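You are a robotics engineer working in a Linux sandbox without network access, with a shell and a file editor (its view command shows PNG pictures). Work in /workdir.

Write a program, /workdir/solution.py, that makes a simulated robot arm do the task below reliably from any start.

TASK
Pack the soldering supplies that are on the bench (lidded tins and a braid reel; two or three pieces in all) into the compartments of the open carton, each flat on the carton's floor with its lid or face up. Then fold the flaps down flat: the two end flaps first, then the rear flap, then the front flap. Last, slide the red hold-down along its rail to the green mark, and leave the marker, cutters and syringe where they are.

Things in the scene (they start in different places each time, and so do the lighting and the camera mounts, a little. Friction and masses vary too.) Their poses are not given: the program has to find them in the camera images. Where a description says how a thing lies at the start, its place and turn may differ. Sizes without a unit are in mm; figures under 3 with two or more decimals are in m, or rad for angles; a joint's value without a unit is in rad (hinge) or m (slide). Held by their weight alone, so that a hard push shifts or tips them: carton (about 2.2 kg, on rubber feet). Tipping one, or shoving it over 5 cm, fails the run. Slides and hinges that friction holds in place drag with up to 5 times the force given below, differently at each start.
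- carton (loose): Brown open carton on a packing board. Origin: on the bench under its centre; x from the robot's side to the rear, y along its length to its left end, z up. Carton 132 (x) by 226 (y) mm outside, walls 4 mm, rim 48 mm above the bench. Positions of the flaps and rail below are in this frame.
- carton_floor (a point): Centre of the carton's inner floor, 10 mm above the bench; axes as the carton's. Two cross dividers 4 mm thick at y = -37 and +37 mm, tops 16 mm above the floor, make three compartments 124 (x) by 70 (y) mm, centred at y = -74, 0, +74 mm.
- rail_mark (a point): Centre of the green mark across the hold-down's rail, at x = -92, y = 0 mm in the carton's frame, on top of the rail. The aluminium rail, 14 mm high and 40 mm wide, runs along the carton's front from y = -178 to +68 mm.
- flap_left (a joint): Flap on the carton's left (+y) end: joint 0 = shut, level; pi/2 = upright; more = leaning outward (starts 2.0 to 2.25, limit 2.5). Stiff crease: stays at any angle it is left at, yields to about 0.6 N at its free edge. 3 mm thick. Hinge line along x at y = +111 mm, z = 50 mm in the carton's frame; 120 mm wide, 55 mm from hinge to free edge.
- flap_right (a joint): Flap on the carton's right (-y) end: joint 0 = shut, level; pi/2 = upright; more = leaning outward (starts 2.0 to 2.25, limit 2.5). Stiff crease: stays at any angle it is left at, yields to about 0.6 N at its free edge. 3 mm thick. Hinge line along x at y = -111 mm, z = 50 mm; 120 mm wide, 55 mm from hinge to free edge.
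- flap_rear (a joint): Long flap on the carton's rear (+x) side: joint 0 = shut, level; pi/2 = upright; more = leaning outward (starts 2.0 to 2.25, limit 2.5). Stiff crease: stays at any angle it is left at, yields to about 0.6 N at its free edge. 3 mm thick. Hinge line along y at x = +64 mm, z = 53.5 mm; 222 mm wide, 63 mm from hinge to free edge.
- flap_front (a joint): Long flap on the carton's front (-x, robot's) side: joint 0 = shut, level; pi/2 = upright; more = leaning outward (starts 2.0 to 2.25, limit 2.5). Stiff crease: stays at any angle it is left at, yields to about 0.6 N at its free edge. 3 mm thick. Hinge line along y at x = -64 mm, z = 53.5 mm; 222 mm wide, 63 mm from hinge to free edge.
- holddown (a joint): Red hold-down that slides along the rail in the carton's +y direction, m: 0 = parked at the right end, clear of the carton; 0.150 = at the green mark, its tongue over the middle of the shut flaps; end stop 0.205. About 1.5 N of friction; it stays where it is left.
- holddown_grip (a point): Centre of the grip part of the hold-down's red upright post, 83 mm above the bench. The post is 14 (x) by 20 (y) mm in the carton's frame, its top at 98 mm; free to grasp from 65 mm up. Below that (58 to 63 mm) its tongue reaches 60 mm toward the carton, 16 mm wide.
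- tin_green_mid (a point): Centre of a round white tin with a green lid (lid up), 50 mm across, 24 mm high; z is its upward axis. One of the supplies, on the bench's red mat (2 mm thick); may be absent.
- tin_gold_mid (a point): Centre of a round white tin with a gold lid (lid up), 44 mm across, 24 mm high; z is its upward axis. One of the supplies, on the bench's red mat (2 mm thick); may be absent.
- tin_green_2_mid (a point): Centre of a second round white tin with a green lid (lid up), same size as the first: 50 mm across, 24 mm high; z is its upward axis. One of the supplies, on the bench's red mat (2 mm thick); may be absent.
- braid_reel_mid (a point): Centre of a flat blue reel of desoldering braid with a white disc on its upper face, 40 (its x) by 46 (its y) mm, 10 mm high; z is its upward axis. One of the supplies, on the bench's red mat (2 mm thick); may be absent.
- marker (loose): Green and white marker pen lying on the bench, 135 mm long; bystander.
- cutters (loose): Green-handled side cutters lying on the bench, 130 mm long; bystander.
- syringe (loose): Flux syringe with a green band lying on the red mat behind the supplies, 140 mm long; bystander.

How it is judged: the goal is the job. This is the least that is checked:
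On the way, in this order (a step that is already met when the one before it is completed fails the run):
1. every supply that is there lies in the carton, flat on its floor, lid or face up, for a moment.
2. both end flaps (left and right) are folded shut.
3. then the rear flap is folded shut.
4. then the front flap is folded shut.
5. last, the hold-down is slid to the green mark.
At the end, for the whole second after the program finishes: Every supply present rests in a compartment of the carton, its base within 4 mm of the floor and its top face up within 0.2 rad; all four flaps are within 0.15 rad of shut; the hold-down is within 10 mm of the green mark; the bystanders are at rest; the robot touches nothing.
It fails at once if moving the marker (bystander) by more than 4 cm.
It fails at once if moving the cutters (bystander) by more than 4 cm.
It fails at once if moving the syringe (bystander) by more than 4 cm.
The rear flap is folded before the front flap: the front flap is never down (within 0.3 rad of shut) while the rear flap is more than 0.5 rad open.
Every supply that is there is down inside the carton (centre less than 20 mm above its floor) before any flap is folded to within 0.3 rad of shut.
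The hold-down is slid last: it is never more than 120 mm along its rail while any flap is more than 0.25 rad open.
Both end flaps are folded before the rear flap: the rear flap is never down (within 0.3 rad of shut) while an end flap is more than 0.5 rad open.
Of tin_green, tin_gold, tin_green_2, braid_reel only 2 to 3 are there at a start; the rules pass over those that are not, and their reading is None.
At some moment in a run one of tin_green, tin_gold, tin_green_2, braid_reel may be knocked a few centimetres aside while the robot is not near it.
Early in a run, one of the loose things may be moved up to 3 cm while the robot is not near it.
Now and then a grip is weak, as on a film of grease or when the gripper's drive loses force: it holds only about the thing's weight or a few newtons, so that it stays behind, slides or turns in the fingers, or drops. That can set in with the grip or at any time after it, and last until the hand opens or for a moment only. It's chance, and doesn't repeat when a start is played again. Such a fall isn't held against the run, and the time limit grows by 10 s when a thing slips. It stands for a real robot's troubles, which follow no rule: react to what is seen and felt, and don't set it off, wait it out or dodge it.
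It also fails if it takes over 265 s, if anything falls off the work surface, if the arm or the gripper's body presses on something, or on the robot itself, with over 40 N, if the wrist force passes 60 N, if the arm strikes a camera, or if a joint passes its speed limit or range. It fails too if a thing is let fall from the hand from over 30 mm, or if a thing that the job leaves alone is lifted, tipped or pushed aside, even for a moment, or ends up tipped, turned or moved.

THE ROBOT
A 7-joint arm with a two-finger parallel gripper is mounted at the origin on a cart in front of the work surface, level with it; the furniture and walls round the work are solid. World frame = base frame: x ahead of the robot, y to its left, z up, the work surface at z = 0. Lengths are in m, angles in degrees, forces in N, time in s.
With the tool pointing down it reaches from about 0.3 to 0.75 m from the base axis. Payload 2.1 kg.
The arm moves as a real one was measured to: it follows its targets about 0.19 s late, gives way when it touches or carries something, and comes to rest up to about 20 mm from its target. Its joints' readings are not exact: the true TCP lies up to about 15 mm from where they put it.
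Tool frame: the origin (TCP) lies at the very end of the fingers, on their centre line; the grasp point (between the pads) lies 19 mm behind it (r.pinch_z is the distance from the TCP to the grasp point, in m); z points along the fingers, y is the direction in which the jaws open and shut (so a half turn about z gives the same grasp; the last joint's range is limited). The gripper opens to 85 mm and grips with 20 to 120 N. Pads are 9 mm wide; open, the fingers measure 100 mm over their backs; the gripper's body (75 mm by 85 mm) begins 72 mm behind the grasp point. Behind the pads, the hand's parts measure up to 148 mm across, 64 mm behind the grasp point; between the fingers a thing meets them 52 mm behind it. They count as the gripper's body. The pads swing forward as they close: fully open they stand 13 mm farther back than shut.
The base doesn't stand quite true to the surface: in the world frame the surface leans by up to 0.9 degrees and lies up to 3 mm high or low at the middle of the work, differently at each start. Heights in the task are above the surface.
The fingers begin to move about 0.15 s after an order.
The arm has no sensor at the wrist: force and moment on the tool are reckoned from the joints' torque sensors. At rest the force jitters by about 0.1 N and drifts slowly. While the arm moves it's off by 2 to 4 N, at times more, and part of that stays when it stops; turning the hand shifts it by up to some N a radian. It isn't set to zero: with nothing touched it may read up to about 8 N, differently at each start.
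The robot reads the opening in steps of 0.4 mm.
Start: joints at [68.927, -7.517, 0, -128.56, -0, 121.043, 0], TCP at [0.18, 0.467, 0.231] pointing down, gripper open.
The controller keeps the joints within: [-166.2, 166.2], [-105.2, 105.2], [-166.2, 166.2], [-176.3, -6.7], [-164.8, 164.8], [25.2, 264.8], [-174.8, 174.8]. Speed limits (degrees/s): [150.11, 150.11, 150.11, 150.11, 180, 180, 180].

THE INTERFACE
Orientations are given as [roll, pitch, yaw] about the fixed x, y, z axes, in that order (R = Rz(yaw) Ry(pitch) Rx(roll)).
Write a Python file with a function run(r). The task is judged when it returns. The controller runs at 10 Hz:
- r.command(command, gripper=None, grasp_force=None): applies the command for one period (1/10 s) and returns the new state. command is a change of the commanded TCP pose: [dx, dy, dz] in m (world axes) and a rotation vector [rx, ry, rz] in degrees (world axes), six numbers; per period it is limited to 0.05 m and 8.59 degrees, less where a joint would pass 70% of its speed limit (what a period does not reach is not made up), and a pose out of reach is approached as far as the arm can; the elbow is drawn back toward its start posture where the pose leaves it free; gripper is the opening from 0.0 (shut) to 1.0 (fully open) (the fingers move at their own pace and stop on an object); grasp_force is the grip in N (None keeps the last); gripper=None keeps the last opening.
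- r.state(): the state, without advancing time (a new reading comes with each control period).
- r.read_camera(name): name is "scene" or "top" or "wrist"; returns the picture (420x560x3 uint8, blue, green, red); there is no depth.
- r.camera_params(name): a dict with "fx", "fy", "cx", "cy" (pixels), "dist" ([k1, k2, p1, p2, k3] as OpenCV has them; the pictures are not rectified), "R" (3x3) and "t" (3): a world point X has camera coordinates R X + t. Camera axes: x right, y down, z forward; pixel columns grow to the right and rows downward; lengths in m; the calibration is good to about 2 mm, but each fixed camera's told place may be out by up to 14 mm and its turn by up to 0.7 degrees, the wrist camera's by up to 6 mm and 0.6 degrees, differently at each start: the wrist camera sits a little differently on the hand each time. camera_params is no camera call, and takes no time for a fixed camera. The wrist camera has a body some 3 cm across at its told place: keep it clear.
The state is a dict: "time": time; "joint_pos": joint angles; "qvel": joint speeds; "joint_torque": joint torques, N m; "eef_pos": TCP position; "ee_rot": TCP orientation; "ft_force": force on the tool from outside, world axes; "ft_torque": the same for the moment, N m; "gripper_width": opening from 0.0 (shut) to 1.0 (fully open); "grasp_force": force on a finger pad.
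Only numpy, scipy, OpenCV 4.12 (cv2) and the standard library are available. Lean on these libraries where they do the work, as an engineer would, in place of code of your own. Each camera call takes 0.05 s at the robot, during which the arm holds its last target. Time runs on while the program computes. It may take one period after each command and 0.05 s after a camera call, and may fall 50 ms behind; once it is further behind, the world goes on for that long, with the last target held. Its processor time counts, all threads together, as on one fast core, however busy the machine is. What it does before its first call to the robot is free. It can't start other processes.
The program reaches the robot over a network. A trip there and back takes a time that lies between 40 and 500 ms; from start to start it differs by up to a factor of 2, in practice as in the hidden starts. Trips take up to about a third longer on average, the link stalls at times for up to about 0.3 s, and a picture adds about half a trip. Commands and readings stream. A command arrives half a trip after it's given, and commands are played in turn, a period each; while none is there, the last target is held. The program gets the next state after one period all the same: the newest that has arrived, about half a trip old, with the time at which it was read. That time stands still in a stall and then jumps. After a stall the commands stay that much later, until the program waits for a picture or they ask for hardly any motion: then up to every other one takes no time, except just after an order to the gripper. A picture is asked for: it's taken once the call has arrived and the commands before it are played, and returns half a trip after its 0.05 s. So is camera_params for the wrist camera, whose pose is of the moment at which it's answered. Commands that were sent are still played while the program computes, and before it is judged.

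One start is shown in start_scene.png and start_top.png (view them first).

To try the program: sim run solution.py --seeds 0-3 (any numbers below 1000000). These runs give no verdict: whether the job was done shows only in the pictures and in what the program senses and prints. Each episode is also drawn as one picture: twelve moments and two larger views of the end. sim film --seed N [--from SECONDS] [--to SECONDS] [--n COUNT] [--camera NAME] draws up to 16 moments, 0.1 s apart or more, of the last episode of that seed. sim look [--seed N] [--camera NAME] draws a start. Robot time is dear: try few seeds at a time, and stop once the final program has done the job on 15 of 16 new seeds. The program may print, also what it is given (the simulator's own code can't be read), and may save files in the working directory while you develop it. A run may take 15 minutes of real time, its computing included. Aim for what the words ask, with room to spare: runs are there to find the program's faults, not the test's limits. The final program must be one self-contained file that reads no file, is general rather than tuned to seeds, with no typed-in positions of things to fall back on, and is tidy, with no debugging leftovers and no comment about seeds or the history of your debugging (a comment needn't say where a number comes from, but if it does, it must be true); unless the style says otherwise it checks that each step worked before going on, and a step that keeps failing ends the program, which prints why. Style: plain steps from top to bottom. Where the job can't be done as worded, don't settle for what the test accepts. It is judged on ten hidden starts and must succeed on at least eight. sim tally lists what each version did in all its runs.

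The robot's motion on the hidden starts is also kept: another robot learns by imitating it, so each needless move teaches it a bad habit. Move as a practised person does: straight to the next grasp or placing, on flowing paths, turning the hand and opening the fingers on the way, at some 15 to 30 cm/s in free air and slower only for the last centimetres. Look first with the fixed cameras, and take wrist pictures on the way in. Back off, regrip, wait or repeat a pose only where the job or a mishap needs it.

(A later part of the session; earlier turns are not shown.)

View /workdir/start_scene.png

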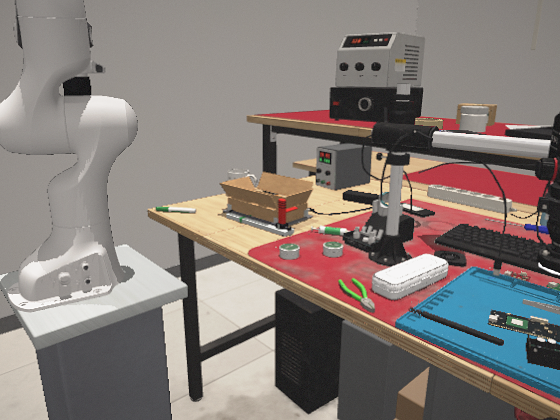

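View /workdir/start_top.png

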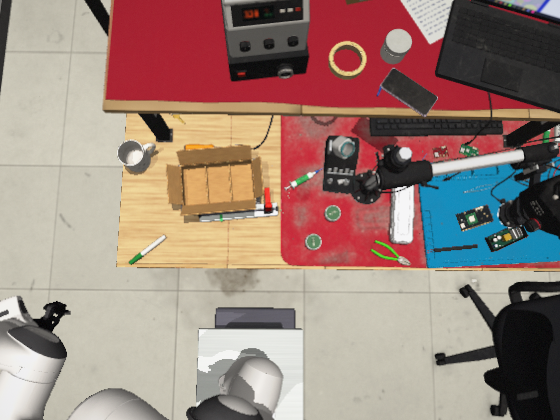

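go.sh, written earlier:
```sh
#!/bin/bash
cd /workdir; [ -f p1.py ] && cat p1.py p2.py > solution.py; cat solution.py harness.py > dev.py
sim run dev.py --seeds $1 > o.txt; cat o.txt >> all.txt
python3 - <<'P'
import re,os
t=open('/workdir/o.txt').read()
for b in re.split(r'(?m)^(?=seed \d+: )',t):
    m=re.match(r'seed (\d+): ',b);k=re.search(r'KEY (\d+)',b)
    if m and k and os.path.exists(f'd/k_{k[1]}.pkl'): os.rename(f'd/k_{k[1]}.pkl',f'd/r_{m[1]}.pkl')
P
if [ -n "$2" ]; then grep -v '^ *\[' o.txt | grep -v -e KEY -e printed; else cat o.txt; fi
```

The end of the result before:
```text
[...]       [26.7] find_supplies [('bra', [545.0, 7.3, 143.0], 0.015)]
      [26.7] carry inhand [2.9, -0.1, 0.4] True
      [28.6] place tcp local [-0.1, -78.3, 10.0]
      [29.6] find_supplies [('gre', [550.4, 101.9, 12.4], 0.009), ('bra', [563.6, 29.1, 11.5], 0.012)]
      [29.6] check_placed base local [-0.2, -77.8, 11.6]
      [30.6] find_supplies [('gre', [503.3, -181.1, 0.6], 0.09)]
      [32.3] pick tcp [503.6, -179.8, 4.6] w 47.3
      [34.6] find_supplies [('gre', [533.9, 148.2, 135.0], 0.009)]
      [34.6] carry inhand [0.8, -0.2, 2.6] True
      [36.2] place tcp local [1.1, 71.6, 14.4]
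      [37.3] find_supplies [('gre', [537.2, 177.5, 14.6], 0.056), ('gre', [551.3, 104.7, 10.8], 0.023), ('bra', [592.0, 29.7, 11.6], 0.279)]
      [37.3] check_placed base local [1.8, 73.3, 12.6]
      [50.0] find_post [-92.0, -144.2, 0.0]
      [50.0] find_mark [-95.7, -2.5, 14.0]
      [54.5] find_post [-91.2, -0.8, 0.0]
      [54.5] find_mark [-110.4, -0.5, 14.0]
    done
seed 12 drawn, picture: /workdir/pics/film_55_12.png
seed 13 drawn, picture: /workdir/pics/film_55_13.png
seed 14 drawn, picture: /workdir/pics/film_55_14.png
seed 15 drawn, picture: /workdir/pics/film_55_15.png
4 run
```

```bash
cd /workdir && cp harness0.py harness.py && cat p1.py
```

```bash
cd /workdir && cat p2.py; cat go.sh; cat harness.py
```

```text
"""Pack the soldering supplies into the carton, fold its flaps and slide the hold-down over them.

The top camera gives the layout. Everything the fingers meet is measured again with the wrist
camera on the way in, so that it is known in the frame of the arm's own readings.
Lengths are in m and angles in rad. A hand pose is (x, y, z, roll, pitch, yaw), where all angles 0
mean fingers down, jaws along y and the wrist camera on the robot's side.
"""
from collections import deque, namedtuple
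from contextlib import contextmanager
from dataclasses import dataclass
from itertools import product

import cv2
import numpy as np
from scipy.interpolate import BSpline
from scipy.optimize import least_squares
from scipy.spatial.transform import Rotation

UP = np.array([0.0, 0.0, 1.0])
WORK_AREA = (0.30, -0.47, 0.0), (0.78, 0.45, 0.0)  # the part of the bench in front of the robot
REACH = 0.72

# The carton, in its own frame.
Flap = namedtuple("Flap", "name hinge outward half_width length")
FLAPS = (Flap("left", np.array([0, 0.111, 0.050]), np.array([0, 1, 0]), 0.060, 0.055),
         Flap("right", np.array([0, -0.111, 0.050]), np.array([0, -1, 0]), 0.060, 0.055),
         Flap("rear", np.array([0.064, 0, 0.0535]), np.array([1, 0, 0]), 0.111, 0.063),
         Flap("front", np.array([-0.064, 0, 0.0535]), np.array([-1, 0, 0]), 0.111, 0.063))
LEFT, RIGHT, REAR, FRONT = range(4)
FLAP_USUAL, FLAP_LIMIT = 2.12, 2.5
FLOOR_Z = 0.010
COMPARTMENT_Y = (-0.074, 0.0, 0.074)
RAIL_X, RAIL_TOP, PARKED_Y, POST_TOP = -0.092, 0.014, -0.140, 0.098

# The supplies. `disc` is the diameter of the label on a lid, or of the white disc on the reel.
Kind = namedtuple("Kind", "name width height disc")
GREEN = Kind("green tin", 0.050, 0.024, 0.0437)
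GOLD = Kind("gold tin", 0.044, 0.024, 0.0376)
REEL = Kind("braid reel", 0.046, 0.010, 0.0243)
LEVEL_STRETCH = 0.1  # a disc that looks more oval than this is tilted or partly hidden

# The arm: its links (length, offset, quarter turns of twist), and its give and friction as fitted
# to its recorded motion.
LINKS = ((0, 0.333, 0), (0, 0, -1), (0, 0.316, 1), (0.0825, 0, 1), (-0.0825, 0.384, -1), (0, 0, 1), (0.088, 0, 1))
FLANGE_REACH, TCP_REACH = 0.107, 0.298
JOINT_STIFFNESS = np.diag([40, 30, 50, 25, 35, 25, 10])
FLANGE_STIFFNESS = np.diag([490, 490, 490, 14, 14, 14])
JOINT_FRICTION = np.array([0.95, 1.0, 0.85, 0.9, 0.8, 0.78, 0.55])
JOINT_DRAG = np.array([0, 4.6, 0, 4.6, 0, 0, 0])
SAG = 0.004

# The hand.
MAX_OPENING = 0.085
PAD_HALF_WIDTH = 0.0045
OPEN_TIP_GAP, OPEN_SETBACK = 0.086, 0.013
GRIP_FORCE = 45.0
FLIGHT_Z = 0.14  # fingertips this high above the bench clear the open flaps
FAST, BRISK, SLOW = 0.27, 0.15, 0.04

# Balls (x, y, z, radius) round the hand and wrist, in the tool frame.
HAND_BALLS = np.array([[0, 0.055, -0.083, 0.022], [0, -0.055, -0.083, 0.022], [0, 0, -0.125, 0.045],
                       [-0.068, -0.017, -0.172, 0.022], [0, 0, -0.20, 0.048], [0.06, 0, -0.205, 0.03],
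                       [0, 0, -0.27, 0.055], [0, 0, -0.33, 0.055]])
# Balls round the column and boom of the microscope stand, a fixture that the wrist must keep off.
STAND_BALLS = np.array([[0.59, -0.36, z, 0.03] for z in np.arange(0.04, 0.42, 0.04)]
                       + [[0.554, y, 0.31, 0.028] for y in np.arange(-0.335, -0.50, -0.03)])


class Failure(Exception):
    """A step that could not be made to work."""


class Mishap(Exception):
    """A try that went wrong and may be made again."""


def box(low, high):
    """The eight corners of an upright box."""
    return np.array([[x, y, z] for x in (low[0], high[0]) for y in (low[1], high[1])
                     for z in (low[2], high[2])])


def heading(yaw):
    return np.array([np.cos(yaw), np.sin(yaw), 0.0])


def wrap(angle, period=2 * np.pi):
    return (angle + period / 2) % period - period / 2


# ------------------------------------------------------------------------------------ pictures

class View:
    """A picture and the camera that took it. Colours are told by log ratios, which shadows keep."""

    def __init__(self, image, lens, rotation, origin):
        self.image, self.rotation, self.origin = image, rotation, origin
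        self.matrix = np.array([[lens["fx"], 0, lens["cx"]], [0, lens["fy"], lens["cy"]], [0, 0, 1]])
        self.dist = np.asarray(lens["dist"], float)
        smooth = cv2.GaussianBlur(image.astype(np.float32), (0, 0), 0.7)
        blue, green, red = cv2.split(cv2.log(smooth + 4))
        self.red_green, self.green_blue = red - green, green - blue
        self.lit = np.maximum(red, np.maximum(green, blue)) > np.log(36)

    def project(self, points):
        local = self.rotation.inv().apply(np.reshape(points, (-1, 3)) - self.origin)
        local[:, :2] = np.clip(local[:, :2] / np.maximum(local[:, 2:], 1e-3), -1.5, 1.5)
        local[:, 2] = 1
        pixels = cv2.projectPoints(local, np.zeros(3), np.zeros(3), self.matrix, self.dist)[0]
        return pixels.reshape(*np.shape(points)[:-1], 2)

    def rays(self, pixels):
        flat = cv2.undistortPoints(np.reshape(pixels, (-1, 1, 2)).astype(float), self.matrix, self.dist)
        return self.rotation.apply(np.c_[flat[:, 0], np.ones(len(flat))])

    def on_level(self, pixels, z):
        """Where the rays through the pixels meet the level plane at height z."""
        rays = self.rays(pixels)
        return self.origin + rays * (z - self.origin[2]) / rays[:, 2:]

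    def silhouette(self, solids, margin=0):
        """Mask of convex solids, each given by its corners, on a canvas with a margin all round."""
        mask = np.zeros(np.add(self.lit.shape, 2 * margin), np.uint8)
        for corners in solids:
            hull = cv2.convexHull(np.int32((self.project(corners) + margin) * 16))
            cv2.fillConvexPoly(mask, hull, 1, shift=4)
        return mask


def sample(image, pixels):
    """The image's values at an (n, m, 2) array of pixels."""
    return cv2.remap(image.astype(np.float32, copy=False), np.float32(pixels), None, cv2.INTER_LINEAR)


def blobs(mask, least):
    """Outlines of the mask's patches of more than `least` pixels."""
    contours = cv2.findContours(np.uint8(mask), cv2.RETR_EXTERNAL, cv2.CHAIN_APPROX_NONE)[0]
    return [c for c in contours if cv2.contourArea(c) > least]


def best_shift(view, solids, evidence, reach, shrink):
    """The level shift, of `reach` at most, with which the solids cover the most evidence."""
    centre = np.concatenate(solids).mean(axis=0)
    margin = shrink * int(reach * view.matrix[0, 0] / np.linalg.norm(centre - view.origin) / shrink + 1)
    small = [cv2.resize(np.float32(image), None, fx=1 / shrink, fy=1 / shrink, interpolation=cv2.INTER_AREA)
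             for image in (view.silhouette(solids, margin), evidence)]
    best = cv2.minMaxLoc(cv2.matchTemplate(*small, cv2.TM_CCORR))[3]
    return view.on_level(view.project(centre) + margin - shrink * np.array(best), centre[2])[0] - centre


def mount_error(view, tool_rotation, tcp):
    """How far the wrist camera sits from its told place (tool frame), seen from the open fingertips."""
    tips = tcp + tool_rotation.apply([[-PAD_HALF_WIDTH, side * OPEN_TIP_GAP / 2, -OPEN_SETBACK]
                                      for side in (1, -1)])
    expected = view.project(tips)
    grey = cv2.GaussianBlur(cv2.cvtColor(view.image, cv2.COLOR_BGR2GRAY), (0, 0), 0.7)
    u, v = np.int32(expected.mean(axis=0))
    finger = grey < 0.68 * np.median(grey[v - 30:v + 30, u - 30:u + 30])
    seen = []
    for (u, v), inward in zip(np.int32(expected), (1, -1)):
        rows, columns = np.nonzero(finger[v - 25:v + 35, u - 35:u + 35])
        if len(rows) < 50:
            return np.zeros(3)
        top = np.sort(rows)[3]
        inner = np.median([(inward * columns[rows == row]).max() for row in range(top + 2, top + 8)])
        seen.append([u - 35 + inward * (inner + 0.5), v - 25 + top - 0.5])
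    shift = least_squares(lambda d: np.r_[(view.project(tips - d) - seen).ravel() / 0.6, d / 0.004],
                          np.zeros(3), x_scale=0.004).x
    return tool_rotation.inv().apply(shift) if np.linalg.norm(shift) < 0.012 else np.zeros(3)


# -------------------------------------------------------------------------------------- carton

class Carton:
    """The carton's pose (x, y, z, roll, pitch, yaw) followed by its four flap angles."""

    def __init__(self, values):
        self.values = np.array(values, float)
        self.rotation = Rotation.from_euler("xyz", self.values[3:6])
        self.origin, self.yaw, self.angles = self.values[:3], self.values[5], self.values[6:]

    def world(self, points):
        return self.origin + self.rotation.apply(points)

    def local(self, points):
        return self.rotation.inv().apply(points - self.origin)

    def flap_corners(self):
        """Per flap, the ends of its crease line and free edge as seen from above, in order round it."""
        corners = []
        for flap, angle in zip(FLAPS, self.angles):
            along = flap.half_width * np.array([-flap.outward[1], flap.outward[0], 0])
            radial = np.sin(angle) * UP - np.cos(angle) * flap.outward
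            inward = -np.cos(angle) * UP - np.sin(angle) * flap.outward
            crease = flap.hinge + 0.005 * radial + 0.002 * inward
            tip = flap.hinge + (flap.length + 0.0015) * radial - 0.0015 * inward
            corners += [crease - along, tip - along, tip + along, crease + along]
        return self.world(corners).reshape(4, 4, 3)

    def solids(self):
        return [self.world(box((-0.066, -0.113, 0.006), (0.066, 0.113, 0.050))), *self.flap_corners()]


def edge_weights():
    """Points along the flaps' edges, as weights on their 16 corners; also which lie on creases."""
    weights, steps, creases = [], [], []
    for index, flap in enumerate(FLAPS):
        for side in range(4):
            a, b = np.eye(16)[[4 * index + side, 4 * index + (side + 1) % 4]]
            count = int((2 * flap.half_width if side % 2 else flap.length) / 0.008)
            for share in (np.arange(count) + 1) / (count + 1):
                weights.append(a + share * (b - a))
                steps.append((b - a) / (count + 1))
                creases.append(side == 3)
    return np.array(weights), np.array(steps), np.array(creases)


EDGE_POINTS, EDGE_STEPS, ON_CREASE = edge_weights()


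def brownish(view):
    return view.lit & (view.red_green > 0.02) & (view.red_green < 0.55) & (view.green_blue > 0.08)


def cardboard_likeness(view, carton):
    """1 where the picture has the colour found inside the carton's outline, falling to 0 elsewhere."""
    inside = brownish(view) & (view.silhouette(carton.solids()) > 0)
    if inside.sum() < 500:
        return np.zeros_like(view.red_green)
    warmth = (view.red_green + view.green_blue)[inside][::7]
    warm = warmth > np.percentile(warmth, 40)
    colour = [float(np.median(ratio[inside][::7][warm])) for ratio in (view.red_green, view.green_blue)]
    distance = cv2.magnitude(view.red_green - colour[0], view.green_blue - colour[1])
    return np.clip(1.25 - distance / 0.13, 0, 1) * view.lit


def shifted_onto_cardboard(view, carton):
    """The carton moved sideways to where its outline covers the most cardboard."""
    evidence = (cardboard_likeness(view, carton) - 0.5) * brownish(view)
    return Carton(carton.values + np.r_[best_shift(view, carton.solids(), evidence, 0.07, 4), np.zeros(7)])


def match_edges(view, carton, likeness, reach):
    """Look across each flap edge for the cardboard's border, and across each hinge for its crease.

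    Returns which of EDGE_POINTS were found, the pixels where, and the edges' normals there.
    """
    corners = carton.flap_corners().reshape(16, 3)
    pixels = view.project(EDGE_POINTS @ corners)
    along = view.project((EDGE_POINTS + EDGE_STEPS) @ corners) - pixels
    normals = along[:, ::-1] * [1, -1] / (np.linalg.norm(along, axis=1, keepdims=True) + 1e-9)
    sides = sample(view.silhouette(carton.solids()), pixels[:, None] + normals[:, None] * [[-3], [3]])
    normals[sides[:, 1] > sides[:, 0]] *= -1
    in_picture = np.all((pixels > 6) & (pixels < np.subtract(likeness.shape[::-1], 7)), axis=1)
    on_border = abs(sides[:, 0] - sides[:, 1]) > 0.9

    offsets = np.arange(-reach - 3, reach + 4)
    across = pixels[:, None] + normals[:, None] * offsets[:, None]
    cover, warmth = (np.mean([sample(image, across + share * along[:, None]) for share in (-0.3, 0, 0.3)], axis=0)
                     for image in (likeness, view.red_green + view.green_blue))
    drop = (cover[:, :-4] + cover[:, 1:-3] - cover[:, 3:-1] - cover[:, 4:]) / 2
    ridge = warmth[:, 2:-2] - np.maximum(warmth[:, :-4], warmth[:, 4:])
    ridge *= np.minimum(cover[:, :-4], cover[:, 4:]) > 0.5
    response = np.where(on_border[:, None], drop / 0.45, ridge / 0.025)
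    peak = response[:, 1:-1].argmax(axis=1) + 1
    before, best, after = (response[np.arange(len(peak)), peak + k] for k in (-1, 0, 1))
    fine = np.clip((after - before) / (2 * np.maximum(2 * best - before - after, 1e-6)), -0.5, 0.5)
    found = in_picture & (on_border | ON_CREASE) & (best > 1)
    return found, (pixels + normals * (offsets[peak + 2] + fine)[:, None])[found], normals[found]


def fit_edges(view, carton, spread):
    """Refine a carton that is nearly right; `spread` tells how far each of its values is trusted.

    Returns the carton and the number of edge points that agree with it.
    """
    likeness = cardboard_likeness(view, carton)
    start, scaled, agreeing = carton.values, np.zeros(10), 0
    for search in (14, 6, 3):
        found, pixels, normals = match_edges(view, carton, likeness, search)
        if found.sum() < 20:
            return carton, 0
        rays = view.rays(pixels)
        planes = np.cross(rays, view.rays(pixels + normals[:, ::-1] * [1, -1]))
        planes *= view.matrix[0, 0] / np.linalg.norm(planes, axis=1, keepdims=True)
        axis = view.rotation.apply(UP)

        def misfit(change):
            points = EDGE_POINTS[found] @ Carton(start + change * spread).flap_corners().reshape(16, 3) - view.origin
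            return np.sum(points * planes, axis=1) / (points @ axis)

        def robust_misfit(change):
            miss = misfit(change)
            return np.r_[miss / np.sqrt(1 + (3 * miss / search) ** 2), 1.5 * change]

        scaled = least_squares(robust_misfit, scaled, max_nfev=8).x
        agreeing = np.sum(abs(misfit(scaled)) < 1.5)
        carton = Carton(start + scaled * spread)
    return carton, agreeing


def find_carton(view):
    """The open carton in the top picture: the largest patch that is browner than the bench."""
    wood = ((view.silhouette([box(*WORK_AREA)]) > 0) & view.lit
            & (view.green_blue > 0.08) & (view.red_green > -0.05) & (view.red_green < 0.55))
    warmth = cv2.medianBlur(view.red_green + view.green_blue, 5)
    browner = wood & (warmth > np.median(warmth[wood]) + 0.1)
    patches = blobs(cv2.morphologyEx(cv2.medianBlur(np.uint8(browner), 5), cv2.MORPH_OPEN, np.ones((3, 3))), 1000)
    if not patches:
        raise Failure("the carton is not in the top picture")
    outline = view.on_level(max(patches, key=cv2.contourArea), 0.08)
    centre, size, turn = cv2.minAreaRect(np.float32(outline[:, :2]))
    yaw = wrap(np.radians(turn) + (np.pi / 2 if size[0] > size[1] else 0), np.pi)
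    guess = shifted_onto_cardboard(view, Carton([*centre, 0, 0, 0, yaw] + [FLAP_USUAL] * 4))
    return fit_edges(view, guess, np.array([0.02, 0.02, 0.002, 0.002, 0.002, 0.1] + [0.07] * 4))[0]


def refit_carton(view, carton):
    """The carton as a wrist picture shows it, where it was thought to be or some way off; or None."""
    spread = np.array([0.02, 0.02, 0.008, 0.012, 0.012, 0.05] + [0.07] * 4)
    fitted, agreeing = fit_edges(view, carton, spread)
    shifted = shifted_onto_cardboard(view, carton)
    if np.linalg.norm(shifted.origin - fitted.origin) > 0.006 or agreeing < 45:
        rival, rival_agreeing = fit_edges(view, shifted, spread)
        if rival_agreeing > agreeing + 3:
            fitted, agreeing = rival, rival_agreeing
    return fitted if agreeing >= 45 else None


# ------------------------------------------------------------------------------------ supplies

@dataclass(eq=False)
class Supply:
    kind: Kind
    top: np.ndarray  # centre of the upper face
    yaw: float       # direction of one of the reel's sides
    stretch: float   # how far its outline is from that of a level one, as a share

    @property
    def base(self):
        return self.top - self.kind.height * UP


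def colour_mask(view, kind, strength):
    """Where the picture has a supply's colour; a `strength` below 1 also admits it washed out."""
    red_green, green_blue = view.red_green, view.green_blue
    if kind is GREEN:
        mask = (red_green < np.minimum(0.12 - 0.2 * strength, green_blue - 0.12)) & (abs(green_blue - 0.27) < 0.2)
    elif kind is GOLD:
        mask = (green_blue > 0.34 * strength + np.maximum(strength * red_green, 0.08)) & (red_green > -0.08)
    else:
        mask = (green_blue < -0.18 * strength) & (red_green < 0.42 - 0.4 * strength)
    return np.uint8(mask & view.lit)


def disc_rim(view, kind, outline):
    """Points on a disc's rim to a fraction of a pixel: the step to or from white near its outline."""
    hull = cv2.convexHull(outline)[:, 0].astype(float)
    hull = np.r_[hull, hull[:1]]
    arc = np.r_[0, np.cumsum(np.linalg.norm(np.diff(hull, axis=0), axis=1))]
    points = np.transpose([np.interp(np.linspace(0, arc[-1], 48, endpoint=False), arc, column) for column in hull.T])
    spokes = points - points.mean(axis=0)
    spokes /= np.linalg.norm(spokes, axis=1, keepdims=True) + 1e-9
    pixels = points[:, None] + spokes[:, None] * np.linspace(-2, 2.5, 31)[:, None]
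    whiteness = cv2.GaussianBlur(view.image[..., 0 if kind is GOLD else 2].astype(np.float32), (0, 0), 0.7)
    rise = np.gradient(cv2.blur(sample(whiteness, pixels), (7, 1)), axis=1) * (-1 if kind is REEL else 1)
    return pixels[np.arange(len(pixels)), rise.argmax(axis=1)]


def measure_supply(view, kind, mask, outline, z):
    """A supply from its colour patch, or None. Its height comes from the size of its disc."""
    hull = cv2.convexHull(outline)
    _, sides, turn = cv2.minAreaRect(np.float32(view.on_level(hull, z)[:, :2]))
    face = cv2.fillConvexPoly(np.zeros_like(mask), hull, 1)
    if min(sides) <= 0.55 * max(sides) or cv2.mean(mask, face)[0] < 0.5:
        return None
    if kind is REEL:
        discs = blobs((cv2.erode(face, None) > mask) & (view.red_green < 0.25), 10)
        if not discs:
            return None
        outline = max(discs, key=cv2.contourArea)

    rim = np.float32(view.on_level(disc_rim(view, kind, outline), z)[:, :2] * 1000)
    good = np.ones(len(rim), bool)
    for keep in (85, 80, 75):
        centre, axes, angle = cv2.fitEllipse(rim[good])
        if not min(axes) > 1:
            return None
        unit = (rim - centre) @ Rotation.from_euler("z", angle, degrees=True).as_matrix()[:2, :2] * 2 / axes
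        miss = abs(np.linalg.norm(unit, axis=1) - 1)
        good = miss <= np.percentile(miss, keep)
    if miss[good].mean() > 0.05:
        return None
    stretch = 1 - min(axes) / max(axes)
    scale = (np.mean(axes) if stretch < 0.04 else max(axes)) / 1000 / kind.disc
    top = view.origin + (np.r_[np.array(centre) / 1000, z] - view.origin) / scale
    return Supply(kind, top, np.radians(turn), stretch)


def find_supplies(view, z):
    """All supplies that show their coloured face and stand roughly at height z."""
    supplies = []
    lettering = np.ones((2 * int(0.008 * view.matrix[0, 0] / (view.origin[2] - z)) + 1,) * 2, np.uint8)
    for strength, kind in product((1.0, 0.75, 0.55, 0.35), (GREEN, GOLD, REEL)):
        mask = colour_mask(view, kind, strength)
        if kind is GOLD:  # its lettering cuts the label in two
            mask = cv2.morphologyEx(cv2.medianBlur(mask, 3), cv2.MORPH_CLOSE, lettering)
        for outline in blobs(mask, max(40, lettering.size)):
            supply = measure_supply(view, kind, mask, outline, z + kind.height)
            if not supply or abs(supply.base[2] - z) > 0.3 * (view.origin[2] - z):
                continue
            hull = cv2.convexHull(outline)
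            twins = [other for other in supplies if cv2.pointPolygonTest(hull, view.project(other.top), False) > 0]
            if not twins:
                supplies.append(supply)
            elif twins[0].kind is kind and supply.stretch < twins[0].stretch - 0.02:
                supplies[supplies.index(twins[0])] = supply
    return supplies
```

```text


def supplies_on_bench(view, carton):
    """The supplies that the top picture shows on the bench within reach, from right to left."""
    supplies = []
    for supply in find_supplies(view, 0.0):
        supply.top = view.on_level(view.project(supply.top), supply.kind.height)[0]
        if within_reach(supply) and supply.stretch < 0.2 and not in_carton(carton, supply):
            supplies.append(supply)
    return sorted(supplies, key=lambda supply: supply.top[1])


def distance(supply, other):
    return np.linalg.norm(supply.top - other.top)


def within_reach(supply):
    return np.all((supply.top > WORK_AREA[0])[:2]) and np.linalg.norm(supply.top) < REACH


def in_carton(carton, supply):
    return np.all(abs(carton.local(supply.base)[:2]) < (0.066, 0.113))


def seated(carton, supply):
    """Whether the supply lies level on the floor of a compartment."""
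    _, y, z = carton.local(supply.base)
    off_centre = min(abs(y - centre) for centre in COMPARTMENT_Y)
    return (in_carton(carton, supply) and off_centre < 0.041 - supply.kind.width / 2
            and z < FLOOR_Z + 0.007 and supply.stretch < LEVEL_STRETCH)


def find_post(view, carton):
    """The point on the bench under the hold-down's post, or None."""
    def solids(y):
        return [carton.world(box((RAIL_X - 0.007, y - 0.010, 0.025), (RAIL_X + 0.007, y + 0.010, POST_TOP))),
                carton.world(box((RAIL_X, y - 0.008, 0.058), (RAIL_X + 0.060, y + 0.008, 0.063)))]

    red = ((view.image[..., 2] > 35) & (view.green_blue > -0.05)
           & (view.red_green > np.maximum(0.35, view.green_blue + 0.2)))
    slim_red = red - 1.3 * cv2.blur(np.float32(red), (61, 61))  # the wide red mat does not count
    y = max(np.arange(-0.15, 0.056, 0.01), key=lambda y: slim_red[view.silhouette(solids(y)) > 0].sum())
    shift = best_shift(view, solids(y), red - 0.3, 0.012, 1)
    cover = view.silhouette([corners + shift for corners in solids(y)])
    if np.count_nonzero(cover & red) <= 0.4 * np.count_nonzero(cover):
        return None
    return carton.world([RAIL_X, y, 0]) + shift


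def find_mark(view, carton):
    """The green mark on the rail, or None."""
    around = carton.world(box((RAIL_X - 0.035, -0.06, RAIL_TOP), (RAIL_X + 0.025, 0.06, RAIL_TOP)))
    green = view.lit & (view.red_green < -0.15) & (view.green_blue > 0.1)
    rows, columns = np.nonzero(view.silhouette([around]) & green)
    if len(rows) < 20:
        return None
    return view.on_level([columns.mean(), rows.mean()], around[:, 2].mean())[0]


# ----------------------------------------------------------------------------------------- arm

def hand_rotation(pose):
    return Rotation.from_euler("xyz", np.asarray(pose)[..., 3:] + [np.pi, 0, 0])


def raised(pose, height):
    return pose + [0, 0, height, 0, 0, 0]


def setback(opening):
    """How far the fingertips stand behind the TCP at an opening."""
    return OPEN_SETBACK * (opening / MAX_OPENING) ** 2.5


def jacobian(joints, reach):
    """The arm's Jacobian at a point `reach` along the tool axis from the last joint."""
    rotation, origin, axes, origins = np.eye(3), np.zeros(3), [], []
    for (length, offset, twist), angle in zip(LINKS, joints):
        origin = origin + length * rotation[:, 0]
        rotation = rotation @ Rotation.from_euler("XZ", [twist * np.pi / 2, angle]).as_matrix()
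        origin = origin + offset * rotation[:, 2]
        axes.append(rotation[:, 2])
        origins.append(origin)
    return np.c_[np.cross(axes, origin + reach * axes[-1] - origins), axes].T


class Arm:
    """Streams smooth paths to the robot and makes up for the offset that joint friction leaves."""

    PERIOD = 0.1
    LAG = 0.3  # s by which the readings trail the goal
    ACCELERATION = 0.55
    TURN_LENGTH = 0.2  # a turn of 1 rad takes as long as this much travel
    SMOOTHING = (0.2, 0.0, 0.25, 0.55)  # weights of the last four goals; they cancel the arm's overshoot

    def __init__(self, r):
        self.r, self.state = r, r.state()
        self.goal = np.r_[self.tcp, 0, 0, np.radians(self.state["ee_rot"][2])]
        self.goals, self.speed = deque([self.goal] * 4, maxlen=4), 0.0
        self.sent = deque([self.goal] * 7, maxlen=7)
        self.commanded = self.tcp, hand_rotation(self.goal)
        self.sliding = np.zeros(7)  # per joint, the way it last moved: -1 to 1
        self.trim, self.trimming = SAG * UP, True
        self.velocity = np.zeros(3)
        self.forces = deque([self.state["ft_force"][2]] * 4, maxlen=4)
        self.free_force = self.forces[0]
        self.finger_order = None
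        self.least_opening = 0.0  # while something is held: the opening below which it is lost

        self.usual_span = np.inf
        self.lens = r.camera_params("wrist")
        rotation, origin = camera_pose(self.lens)
        self.mount_rotation = self.rotation.inv() * rotation
        self.mount = self.rotation.inv().apply(origin - self.tcp)
        self.mount += mount_error(self.look(), self.rotation, self.tcp)

    @property
    def tcp(self):
        return np.array(self.state["eef_pos"])

    @property
    def rotation(self):
        return Rotation.from_euler("xyz", self.state["ee_rot"], degrees=True)

    @property
    def opening(self):
        return self.state["gripper_width"] * MAX_OPENING

    @property
    def pressing(self):
        """The upward force on the hand, over that felt at the last tare."""
        return self.state["ft_force"][2] - self.free_force

    def tare(self):
        self.free_force = np.median(self.forces)

    def look_from_top(self):
        lens = self.r.camera_params("top")
        return View(self.r.read_camera("top"), lens, *camera_pose(lens))

    def look(self):
        """A wrist picture, placed where the moving hand was when it was taken."""
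        for _ in range(4):
            time, tcp, rotation = self.state["time"], self.tcp, self.rotation
            image = self.r.read_camera("wrist")
            self.state = self.r.state()
            span = self.state["time"] - time
            if span > 0.05:
                # When the link stalls, the moment of the picture is in doubt and it is taken again.
                self.usual_span = min(self.usual_span, span)
                if np.linalg.norm(self.tcp - tcp) * (1 - self.usual_span / span) < 0.004:
                    break
        # Between the two states lie a trip, the picture's 0.05 s and half a trip.
        share = 2 / 3 * max(span - 0.05, 0) / max(span, 0.05)
        rotation = rotation * (rotation.inv() * self.rotation) ** share
        tcp = tcp + share * (self.tcp - tcp)
        self.picture_pose = rotation, tcp
        return View(image, self.lens, rotation * self.mount_rotation, tcp + rotation.apply(self.mount))

    def set_fingers(self, opening):
        """Start the fingers toward an opening; they go on while the arm moves."""
        self.finger_order, self.least_opening = float(np.clip(opening / MAX_OPENING, 0, 1)), 0.0

    @contextmanager
    def in_contact(self):
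        """While the hand touches something it gives way, and that is not trimmed away."""
        before, self.trimming = self.trimming, False
        try:
            yield
        finally:
            self.trimming = before

    def friction_offset(self, pose):
        """How far (shift, turn) the command must lead the pose to overcome the joints' friction."""
        joints = np.radians(self.state["joint_pos"])
        at_tcp, at_flange = jacobian(joints, TCP_REACH), jacobian(joints, FLANGE_REACH)
        turn = (hand_rotation(pose) * hand_rotation(self.sent[-1]).inv()).as_rotvec()
        joint_steps = np.linalg.pinv(at_tcp) @ np.r_[pose[:3] - self.sent[-1][:3], turn]
        self.sliding = np.clip(self.sliding + joint_steps / 0.003, -1, 1)
        stiffness = JOINT_STIFFNESS + at_flange.T @ FLANGE_STIFFNESS @ at_flange
        torque = JOINT_FRICTION * self.sliding + JOINT_DRAG * joint_steps / self.PERIOD
        return at_tcp @ np.linalg.solve(stiffness, torque)

    def step(self):
        """Send one period's command toward the goal."""
        self.goals.append(self.goal)
        pose = np.average(self.goals, axis=0, weights=self.SMOOTHING)
        offset = self.friction_offset(pose)
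        self.sent.append(pose)
        position = pose[:3] + offset[:3] + self.trim
        rotation = Rotation.from_rotvec(offset[3:]) * hand_rotation(pose)
        change = np.r_[position - self.commanded[0], (rotation * self.commanded[1].inv()).as_rotvec(degrees=True)]
        time, tcp = self.state["time"], self.tcp
        self.state = self.r.command(change, self.finger_order, GRIP_FORCE)
        self.commanded, self.finger_order = (position, rotation), None
        if self.state["time"] > time:
            self.velocity = (self.tcp - tcp) / (self.state["time"] - time)
            self.forces.append(self.state["ft_force"][2])
            if self.trimming:
                self.update_trim()
        if self.opening < self.least_opening - 0.001:
            self.least_opening = 0.0
            raise Mishap("it slipped out of the fingers")

    def update_trim(self):
        """Integrate the hand's distance from the path lately sent; lag along the path is no error."""
        path, speed = np.array(self.sent)[:, :3], np.linalg.norm(self.velocity)
        if np.ptp(path[-3:], axis=0).max() < 0.0015 and speed < 0.02:
            error, gain = path[-1] - self.tcp, 0.3
        else:
            legs = np.diff(path, axis=0)
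            shares = np.clip(np.sum((self.tcp - path[:-1]) * legs, axis=1) / (np.sum(legs ** 2, axis=1) + 1e-12), 0, 1)
            error = min(path[:-1] + shares[:, None] * legs - self.tcp, key=np.linalg.norm)
            gain = 0.12 / (1 + (speed / 0.2) ** 2)
        self.trim = np.clip(self.trim + gain * error, -0.015, 0.015)

    def move(self, *poses, speed=FAST, end_speed=0.0, force_limit=np.inf):
        """Follow the spline whose control poses these are. Stops and returns False on pressing something."""
        control = np.array([self.goal, *poses])
        degree = min(len(poses), 2)
        knots = np.r_[[0] * degree, np.linspace(0, 1, len(control) - degree + 1), [1] * degree]
        path = BSpline(knots, control, degree)(np.linspace(0, 1, 100))
        legs = np.diff(path, axis=0)
        lengths = np.r_[0, np.cumsum(np.maximum(np.linalg.norm(legs[:, :3], axis=1),
                                                self.TURN_LENGTH * np.linalg.norm(legs[:, 3:], axis=1)))]
        done = 0.0
        while done < lengths[-1] - 1e-4:
            gain = self.ACCELERATION * self.PERIOD
            braking = np.sqrt(end_speed ** 2 + gain ** 2 + 2 * self.ACCELERATION * (lengths[-1] - done)) - gain
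            self.speed = min(speed, max(braking, end_speed, 0.02), self.speed + gain)
            done += self.speed * self.PERIOD
            if lengths[-1] - done < 0.3 * self.speed * self.PERIOD:
                done = lengths[-1]
            self.goal = np.array([np.interp(done, lengths, column) for column in path.T])
            self.step()
            if self.pressing > force_limit:
                self.stop_pressing()
                return False
        self.speed = min(self.speed, end_speed)
        return True

    def stop_pressing(self):
        """Take the goal back to the height that the hand has got to."""
        self.goal = np.r_[self.goal[:2], self.tcp[2], self.goal[3:]]
        self.goals.extend([self.goal] * self.goals.maxlen)
        self.sent.extend([self.goal] * self.sent.maxlen)
        self.speed = 0.0

    def touch_down(self, z, depth):
        """Sink slowly until the hand meets something expected at height z, or is `depth` below that.

        Returns whether it met something.
        """
        while self.tcp[2] > z - depth and self.goal[2] > z - depth - 0.025:
            # The goal is never sent far ahead of the hand, so a late reading cannot cause a hard press.
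            if self.goal[2] > min(self.tcp[2], z) - 0.018:
                self.goal = raised(self.goal, -SLOW * self.PERIOD)
            self.step()
            stalled = self.velocity[2] > -SLOW / 2 and self.tcp[2] < z + 0.006
            if self.pressing > (3 if stalled else 9):
                self.stop_pressing()
                return True
            if self.velocity[2] > -0.002 and self.goal[2] < self.tcp[2] - 0.017:
                self.stop_pressing()
                return True
        self.stop_pressing()
        return False

    def drag_to(self, point, axis):
        """Creep along an axis until the hand, held back by what it drags, gets to the point."""
        while (self.goal[:3] - point) @ axis < 0.025:
            if (point - self.tcp) @ axis < self.LAG * np.clip(self.velocity @ axis, 0.01, SLOW):
                break
            self.goal = self.goal + np.r_[SLOW * self.PERIOD * axis, 0, 0, 0]
            self.step()
        for _ in range(round(self.LAG / self.PERIOD)):
            self.step()
        self.speed = 0.0

    def settle(self, tolerance):
        """Let the lagging hand arrive at the goal."""
        self.speed = 0.0
        for _ in range(15):
            if np.linalg.norm(self.goal[:3] - self.tcp) < tolerance:
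                break
            self.step()

    def grip(self):
        """Close the fingers and return the opening at which they stop."""
        self.set_fingers(0.0)
        with self.in_contact():
            for _ in range(20):
                self.step()
                if self.state["grasp_force"] > 15 or self.opening < 0.003:
                    break
        return self.opening

    def release(self, clearance):
        start = self.opening
        self.set_fingers(start + clearance)
        with self.in_contact():
            for _ in range(10):
                self.step()
                if self.opening > start + 0.003:
                    break


def camera_pose(lens):
    rotation = Rotation.from_matrix(np.transpose(lens["R"]))
    return rotation, -rotation.apply(lens["t"])


def climb(arm, carton, toward, end_speed=FAST):
    """Rise to the height of the pose `toward`, bending toward it as early as the carton allows."""
    if arm.goal[2] > toward[2] - 0.02:
        return
    above = np.r_[arm.goal[:2], toward[2], arm.goal[3:]]
    line = np.linspace(above, toward, 41)
    run = np.linalg.norm(line[:, :2] - above[:2], axis=1)
    near_carton = np.all(abs(carton.local(line[:, :3])[:, :2]) < (0.17, 0.24), axis=1)
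    arm.move(above, line[np.argmax(np.r_[(near_carton & (run > 0.035))[:-1], True])], end_speed=end_speed)


# ------------------------------------------------------------------------------------- packing

def choose_grasp(view, carton, supply, usual):
    """The hand pose for a supply: room for fingers and wrist, and near the `usual` pitch and yaw."""
    if in_carton(carton, supply):
        yaws, pitches = [carton.yaw + np.pi / 2], [0.0]
    else:
        yaws = np.radians(np.arange(10, 151, 10))
        if supply.kind is REEL:
            yaws = supply.yaw + np.pi / 2 * np.arange(-3, 4)
< truncated lines 334-349 >
..., None, :3] + HAND_BALLS[:, :3] @ axes.transpose(0, 2, 1)
    gaps = np.min([np.linalg.norm(balls[:, :, None] + height * UP - obstacles[:, :3], axis=3)
                   - HAND_BALLS[:, 3:] - obstacles[:, 3] for height in (0, 0.05, 0.1, FLIGHT_Z)], axis=(0, 2, 3))

    turning = abs(poses[:, 4:] - usual) @ [0.8, 0.5] + 0.5 * abs(poses[:, 4])
    return poses[np.argmin(8 * clutter + 150 * np.maximum(0.025 - gaps, 0) + turning)]


def hover_pose(carton, pose):
    """The pose at flying height over another, from which the wrist camera looks at it."""
    return np.r_[pose[:2], carton.origin[2] + FLIGHT_Z, pose[3:]]


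def short_of(arm, pose, gap):
    """The pose that lies a little before another on the way from the arm's goal."""
    way = pose[:2] - arm.goal[:2]
    return np.r_[pose[:2] - way * min(gap / (np.linalg.norm(way) + 1e-6), 1), pose[2:]]


def spot_supply(arm, carton, top_view, expected, packed):
    """Fly over the place where a supply is expected. Returns a wrist picture and the supply in it, or None."""
    hover = hover_pose(carton, choose_grasp(top_view, carton, expected, (0, carton.yaw + np.pi / 2)))
    arm.set_fingers(expected.kind.width + 0.026)
    climb(arm, carton, short_of(arm, hover, 0.015))
    arm.move(short_of(arm, hover, 0.015), end_speed=0.08)
    for second_look in (False, True):
        if second_look:
            arm.move(hover + np.r_[0.04 * heading(hover[5]), 0, 0, 0])
            arm.settle(0.01)
        view = arm.look()
        seen = [supply for supply in find_supplies(view, expected.base[2])
                if supply.kind is expected.kind and distance(supply, expected) < 0.15
                and all(distance(supply, other) > 0.015 for other in packed)]
        supply = min(seen, key=lambda supply: distance(supply, expected), default=None)
        if supply and supply.stretch < LEVEL_STRETCH:
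            break
    return view, supply


def pick(arm, carton, view, supply):
    """Come down round a supply and grip it."""
    grasp = choose_grasp(view, carton, supply, arm.goal[4:])
    entry = np.r_[grasp[:2], supply.top[2] + 0.01, grasp[3:]]
    arm.move(raised(entry, 0.6 * (arm.goal[2] - entry[2])), entry, speed=0.2, end_speed=0.08)
    arm.tare()
    if supply.kind is REEL:
        # The reel is so flat that the fingertips feel for the surface beside it.
        surface = supply.base[2] - setback(arm.opening)
        arm.move(np.r_[grasp[:2], surface + 0.01, grasp[3:]], speed=0.08, end_speed=SLOW)
        arm.touch_down(surface + 0.003, 0.015)
        arm.goal = raised(arm.goal, setback(arm.opening) - setback(REEL.width) + 0.001)
    else:
        arm.move(grasp, speed=0.08, force_limit=8)
        arm.settle(0.008)
    if arm.tcp[2] > grasp[2] + 0.012:
        raise Mishap("the fingers came down on something")
    if arm.grip() < supply.kind.width - 0.014:
        raise Mishap("the fingers closed on nothing")
    arm.least_opening = supply.kind.width - 0.016


def carry(arm, carton, supply, y):
    """Bring the held supply over the compartment at y.

    Returns the carton as seen from there, the supply's base in the tool frame and whether it hangs level.
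    """
    hover = hover_pose(carton, np.r_[carton.world([0, y, 0]), 0, arm.goal[4], carton.yaw + np.pi / 2])
    hover[2] = max(hover[2], supply.base[2] + FLIGHT_Z - FLOOR_Z)
    climb(arm, carton, hover)
    arm.move(hover, end_speed=0.06)
    for _ in range(3):
        view = arm.look()
        fitted = refit_carton(view, carton)
        if fitted:
            break
        arm.move(raised(arm.goal, 0.025))
        arm.settle(0.01)
    else:
        raise Failure("the wrist camera cannot make out the carton")
    rotation, tcp = arm.picture_pose
    for held in find_supplies(view, tcp[2]):
        if held.kind is supply.kind and np.linalg.norm(held.base - tcp) < 0.035:
            return fitted, rotation.inv().apply(held.base - tcp), held.stretch < LEVEL_STRETCH
    return fitted, np.zeros(3), False


def place(arm, carton, supply, y):
    """Set the held supply on the floor of the compartment at y and let go. Returns the carton as seen."""
    for attempt in range(3):
        carton, in_hand, level = carry(arm, carton, supply, y)
        pose = np.r_[carton.world([0, y, FLOOR_Z]), 0, arm.goal[4], carton.yaw + np.pi / 2]
        pose[:3] -= hand_rotation(pose).apply(in_hand)
        early = 0.008 if level and attempt == 0 else 0.02  # a tilted supply meets the floor early
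        rim = raised(pose, 0.06)
        arm.move(raised(rim, 0.7 * (arm.goal[2] - rim[2])), rim, speed=0.2, end_speed=BRISK)
        arm.tare()
        landed = (not arm.move(raised(pose, early + 0.002), speed=BRISK, end_speed=SLOW, force_limit=9)
                  or arm.touch_down(pose[2], 0.018))
        if landed and arm.tcp[2] < pose[2] + early:
            arm.release(0.014)
            return carton
        print(f"{supply.kind.name}: it did not come down on the carton's floor")
    raise Failure(f"the {supply.kind.name} does not go into its compartment")


def check_placed(arm, carton, y, onward):
    """Rise toward the point `onward`, looking back at the compartment. Returns the supply seen in it."""
    climb(arm, carton, hover_pose(carton, np.r_[onward, 0, 0, arm.goal[5]]), end_speed=0.1)
    view = arm.look()
    carton = refit_carton(view, carton) or carton
    floor = carton.world([0, y, FLOOR_Z])
    for supply in find_supplies(view, floor[2]):
        if np.linalg.norm(supply.base - floor) < 0.045 and seated(carton, supply):
            return supply
    raise Mishap("it is not seen lying flat in its compartment")


def take_stock(arm, carton):
    """Stand over the carton's left end and look everywhere. Returns the packed supplies and the rest."""
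    aside = hover_pose(carton, np.r_[carton.world([-0.05, 0.1, 0]), 0, 0, carton.yaw + np.pi / 2])
    climb(arm, carton, aside)
    arm.move(raised(aside, 0.04))
    arm.settle(0.01)
    near = [supply for supply in find_supplies(arm.look(), carton.origin[2] + FLOOR_Z)
            if within_reach(supply) and supply.stretch < 0.3]
    far = [supply for supply in supplies_on_bench(arm.look_from_top(), carton)
           if all(distance(supply, other) > 0.045 for other in near)]
    packed = [supply for supply in near if seated(carton, supply)]
    return packed, [supply for supply in near if supply not in packed] + far


def pack_supplies(arm, carton, top_view, waiting):
    """Put each supply into a compartment of its own. Returns the carton as last seen."""
    total, packed = len(waiting), []
    for _ in range(total + 7):
        view, supply = spot_supply(arm, carton, top_view, waiting[0], packed) if waiting else (None, None)
        if supply is None:
            print("a supply is not where it was expected")
            packed, waiting = take_stock(arm, carton)
            if not waiting and len(packed) < total:
                raise Failure("a supply does not lie face up anywhere in sight")
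        elif seated(carton, supply):
            waiting.pop(0)
            packed.append(supply)
        else:
            taken = [carton.local(other.top)[1] for other in packed]
            y = min(COMPARTMENT_Y, key=lambda y: (sum(abs(y - other) < 0.037 for other in taken),
                                                  abs(y - carton.local(supply.top)[1])))
            try:
                pick(arm, carton, view, supply)
                carton = place(arm, carton, supply, y)
                onward = waiting[1].top if waiting[1:] else carton.world(FLAPS[LEFT].hinge)
                supply = check_placed(arm, carton, y, onward)
                waiting.pop(0)
                packed.append(supply)
            except Mishap as mishap:
                print(f"{supply.kind.name}: {mishap}")
                supply.top = np.r_[arm.tcp[:2], supply.top[2]]
                waiting[0] = supply
        if len(packed) >= total:
            return carton
    raise Failure("packing keeps going wrong")


# ------------------------------------------------------------------------- flaps and hold-down

def fold_flap(arm, carton, index, along, yaw, lean=0.0):
    """Hook the shut fingertips behind a flap, sweep it over and press it flat.

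    `along` is where on the hinge line to push, and `lean` how far the wrist keeps back toward the
    robot while the fingertips are behind the flap.
    """
    flap = FLAPS[index]
    hinge = flap.hinge + along * abs(flap.outward[[1, 0, 2]])

    def pose(out, up, share=0.0):
        return np.r_[carton.world(hinge + out * flap.outward + up * UP), -share * lean, 0, yaw]

    radius = flap.length - 0.016
    shut = pose(-radius, 0.0015)
    for angle in (carton.angles[index] + 0.1, FLAP_LIMIT, FLAP_LIMIT):
        edge_out = 0.008 + 0.018 * np.tan(lean) - flap.length * np.cos(angle)
        edge_up = flap.length * np.sin(angle)
        over = pose(edge_out - 0.02, flap.length + 0.022, 0.8)
        arm.move(np.r_[arm.goal[:2] + 0.15 * (over - arm.goal)[:2], over[2], arm.goal[3:]], over, end_speed=BRISK)
        arm.tare()
        if arm.move(pose(edge_out + 0.014, flap.length + 0.018, 1), pose(edge_out + 0.014, edge_up - 0.021, 1),
                    pose(edge_out, edge_up - 0.019, 1), speed=BRISK, end_speed=0.08, force_limit=12):
            with arm.in_contact():
                if arm.move(pose(0.5 * edge_out, radius + 0.002, 0.8), pose(-0.45 * radius, radius + 0.002, 0.4),
                            pose(-radius, 0.6 * radius), raised(shut, 0.004),
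                            speed=BRISK, end_speed=SLOW, force_limit=20):
                    if arm.touch_down(shut[2] - 0.002, 0.01) and arm.tcp[2] < shut[2] + 0.006:
                        return
        print(f"{flap.name} flap: it is not felt lying shut")
    raise Failure(f"the {flap.name} flap does not fold")


def push_post(arm, carton, post, travel):
    """Grip the hold-down's post and take it `travel` along the rail."""
    grasp = np.r_[post + 0.075 * UP, 0, 0, carton.yaw]
    arm.move(raised(grasp, 0.05), raised(grasp, 0.028), speed=BRISK, end_speed=0.1)
    arm.tare()
    if not arm.move(grasp, speed=0.1, force_limit=8):
        return
    arm.settle(0.01)
    if arm.grip() > 0.012:
        axis = carton.rotation.apply([0, np.sign(travel), 0])
        target = arm.tcp + abs(travel) * axis
        with arm.in_contact():
            arm.goal = raised(grasp, -0.017)  # bearing down keeps the carton from sliding along
            arm.step()
            arm.move(arm.goal + np.r_[max(abs(travel) - 0.008, 0) * axis, 0, 0, 0], speed=BRISK, end_speed=SLOW)
            arm.drag_to(target, axis)
            arm.goal = np.r_[arm.tcp, grasp[3:]]
    arm.release(0.03)


def slide_holddown(arm, carton):
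    """Slide the hold-down to the mark, and see from above that it is there."""
    arm.set_fingers(0.05)
    hover = hover_pose(carton, np.r_[carton.world([RAIL_X, PARKED_Y, 0]), 0, 0, carton.yaw])
    arm.move(np.r_[arm.goal[:2], hover[2:]], hover, end_speed=0.06)
    for tries_left in (4, 3, 2, 1, 0):
        view = arm.look()
        post, mark = find_post(view, carton), find_mark(view, carton)
        if post is None or mark is None:
            print("the hold-down or its mark is not to be seen")
            arm.move(hover_pose(carton, np.r_[carton.world([RAIL_X, -0.05, 0]), 0, 0, carton.yaw]))
            continue
        travel = carton.local(mark)[1] - carton.local(post)[1]
        if abs(travel) < 0.005:
            return
        if tries_left:
            push_post(arm, carton, post, travel)
            arm.move(hover_pose(carton, arm.goal), end_speed=0.06)
    raise Failure("the hold-down does not get to the mark")


def run(r):
    try:
        arm = Arm(r)
        top_view = arm.look_from_top()
        carton = find_carton(top_view)
        supplies = supplies_on_bench(top_view, carton)
        if not 2 <= len(supplies) <= 3:
            raise Failure(f"{len(supplies)} supplies found where two or three were expected")

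        carton = pack_supplies(arm, carton, top_view, supplies)

        arm.set_fingers(0.0)
        jaws_across = carton.yaw + np.pi / 2
        fold_flap(arm, carton, LEFT, 0.0, jaws_across)
        fold_flap(arm, carton, RIGHT, 0.01, jaws_across)
        fold_flap(arm, carton, REAR, -0.03, jaws_across, lean=0.4)  # a shelf overhangs the carton's rear
        fold_flap(arm, carton, FRONT, -0.04, carton.yaw)

        slide_holddown(arm, carton)
        print("done")
    except Failure as failure:
        print(f"stopped: {failure}")
#!/bin/bash
cd /workdir; [ -f p1.py ] && cat p1.py p2.py > solution.py; cat solution.py harness.py > dev.py
sim run dev.py --seeds $1 > o.txt; cat o.txt >> all.txt
python3 - <<'P'
import re,os
t=open('/workdir/o.txt').read()
for b in re.split(r'(?m)^(?=seed \d+: )',t):
    m=re.match(r'seed (\d+): ',b);k=re.search(r'KEY (\d+)',b)
    if m and k and os.path.exists(f'd/k_{k[1]}.pkl'): os.rename(f'd/k_{k[1]}.pkl',f'd/r_{m[1]}.pkl')
P
if [ -n "$2" ]; then grep -v '^ *\[' o.txt | grep -v -e KEY -e printed; else cat o.txt; fi


# ---- dev harness
import pickle,time as _t
_run=run
_L=dict(steps=[],looks=[],ev=[])
_A=[None]
def _wrap(name,fmt):
    f=globals()[name]
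    def g(*a,**k):
        o=f(*a,**k)
        m=fmt(o,*a,**k)
        if m: print('  [%.1f] %s %s'%(_A[0].state['time'],name,m))
        return o
    globals()[name]=g
_mm=lambda a:np.round(np.array(a)*1000,1).tolist()
_wrap('fit_edges',lambda o,*a:f'{_mm(o[0].values[:6])} {np.round(o[0].angles,2)} n={o[1]}')
_wrap('find_supplies',lambda o,v,z:v.origin[2]<1 and str([(s.kind.name[:3],_mm(s.base),round(s.stretch,3)) for s in o]))
_wrap('choose_grasp',lambda o,*a:f'{_mm(o[:3])} {np.degrees(o[3:]).round()}')
_wrap('pick',lambda o,arm,*a:f'tcp {_mm(arm.tcp)} w {arm.opening*1000:.1f}')
_wrap('carry',lambda o,*a:f'inhand {_mm(o[1])} {o[2]}')
_wrap('place',lambda o,arm,*a:f'tcp local {_mm(o.local(arm.tcp))}')
_wrap('check_placed',lambda o,arm,c,*a:f'base local {_mm(c.local(o.base))}')
_wrap('fold_flap',lambda o,arm,c,*a,**k:f'{a[0]} local {_mm(c.local(arm.tcp))} F {np.round(arm.state["ft_force"],1)}')
_wrap('find_post',lambda o,v,c:'None' if o is None else f'{_mm(c.local(o))}')
_wrap('find_mark',lambda o,v,c:'None' if o is None else f'{_mm(c.local(o))}')
_s=Arm.step;_lk=Arm.look;_tp=Arm.look_from_top
def _step(self):
    try:_s(self)
    finally:_L['steps'].append((self.goal.copy(),np.r_[self.commanded[0],self.commanded[1].as_quat(),self.sent[-1]],self.trim.copy(),self.state))
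def _rec(v,**k):_L['looks'].append(dict(im=v.image,q=v.rotation.as_quat(),o=v.origin,K=v.matrix,dist=v.dist,**k))
def _look(self):
    _A[0]=self;b=self.state;v=_lk(self);_rec(v,b=b,a=self.state,cam='wrist',mount=self.mount.copy(),mr=self.mount_rotation.as_quat());return v
def _top(self):
    v=_tp(self);_rec(v,a=self.state,cam='top');return v
Arm.step=_step;Arm.look=_look;Arm.look_from_top=_top
def run(r):
    try:_run(r)
    finally:
        k=int(_L['looks'][0]['im'].sum());print('KEY',k)
        pickle.dump(_L,open('d/k_%d.pkl'%k,'wb'))
```

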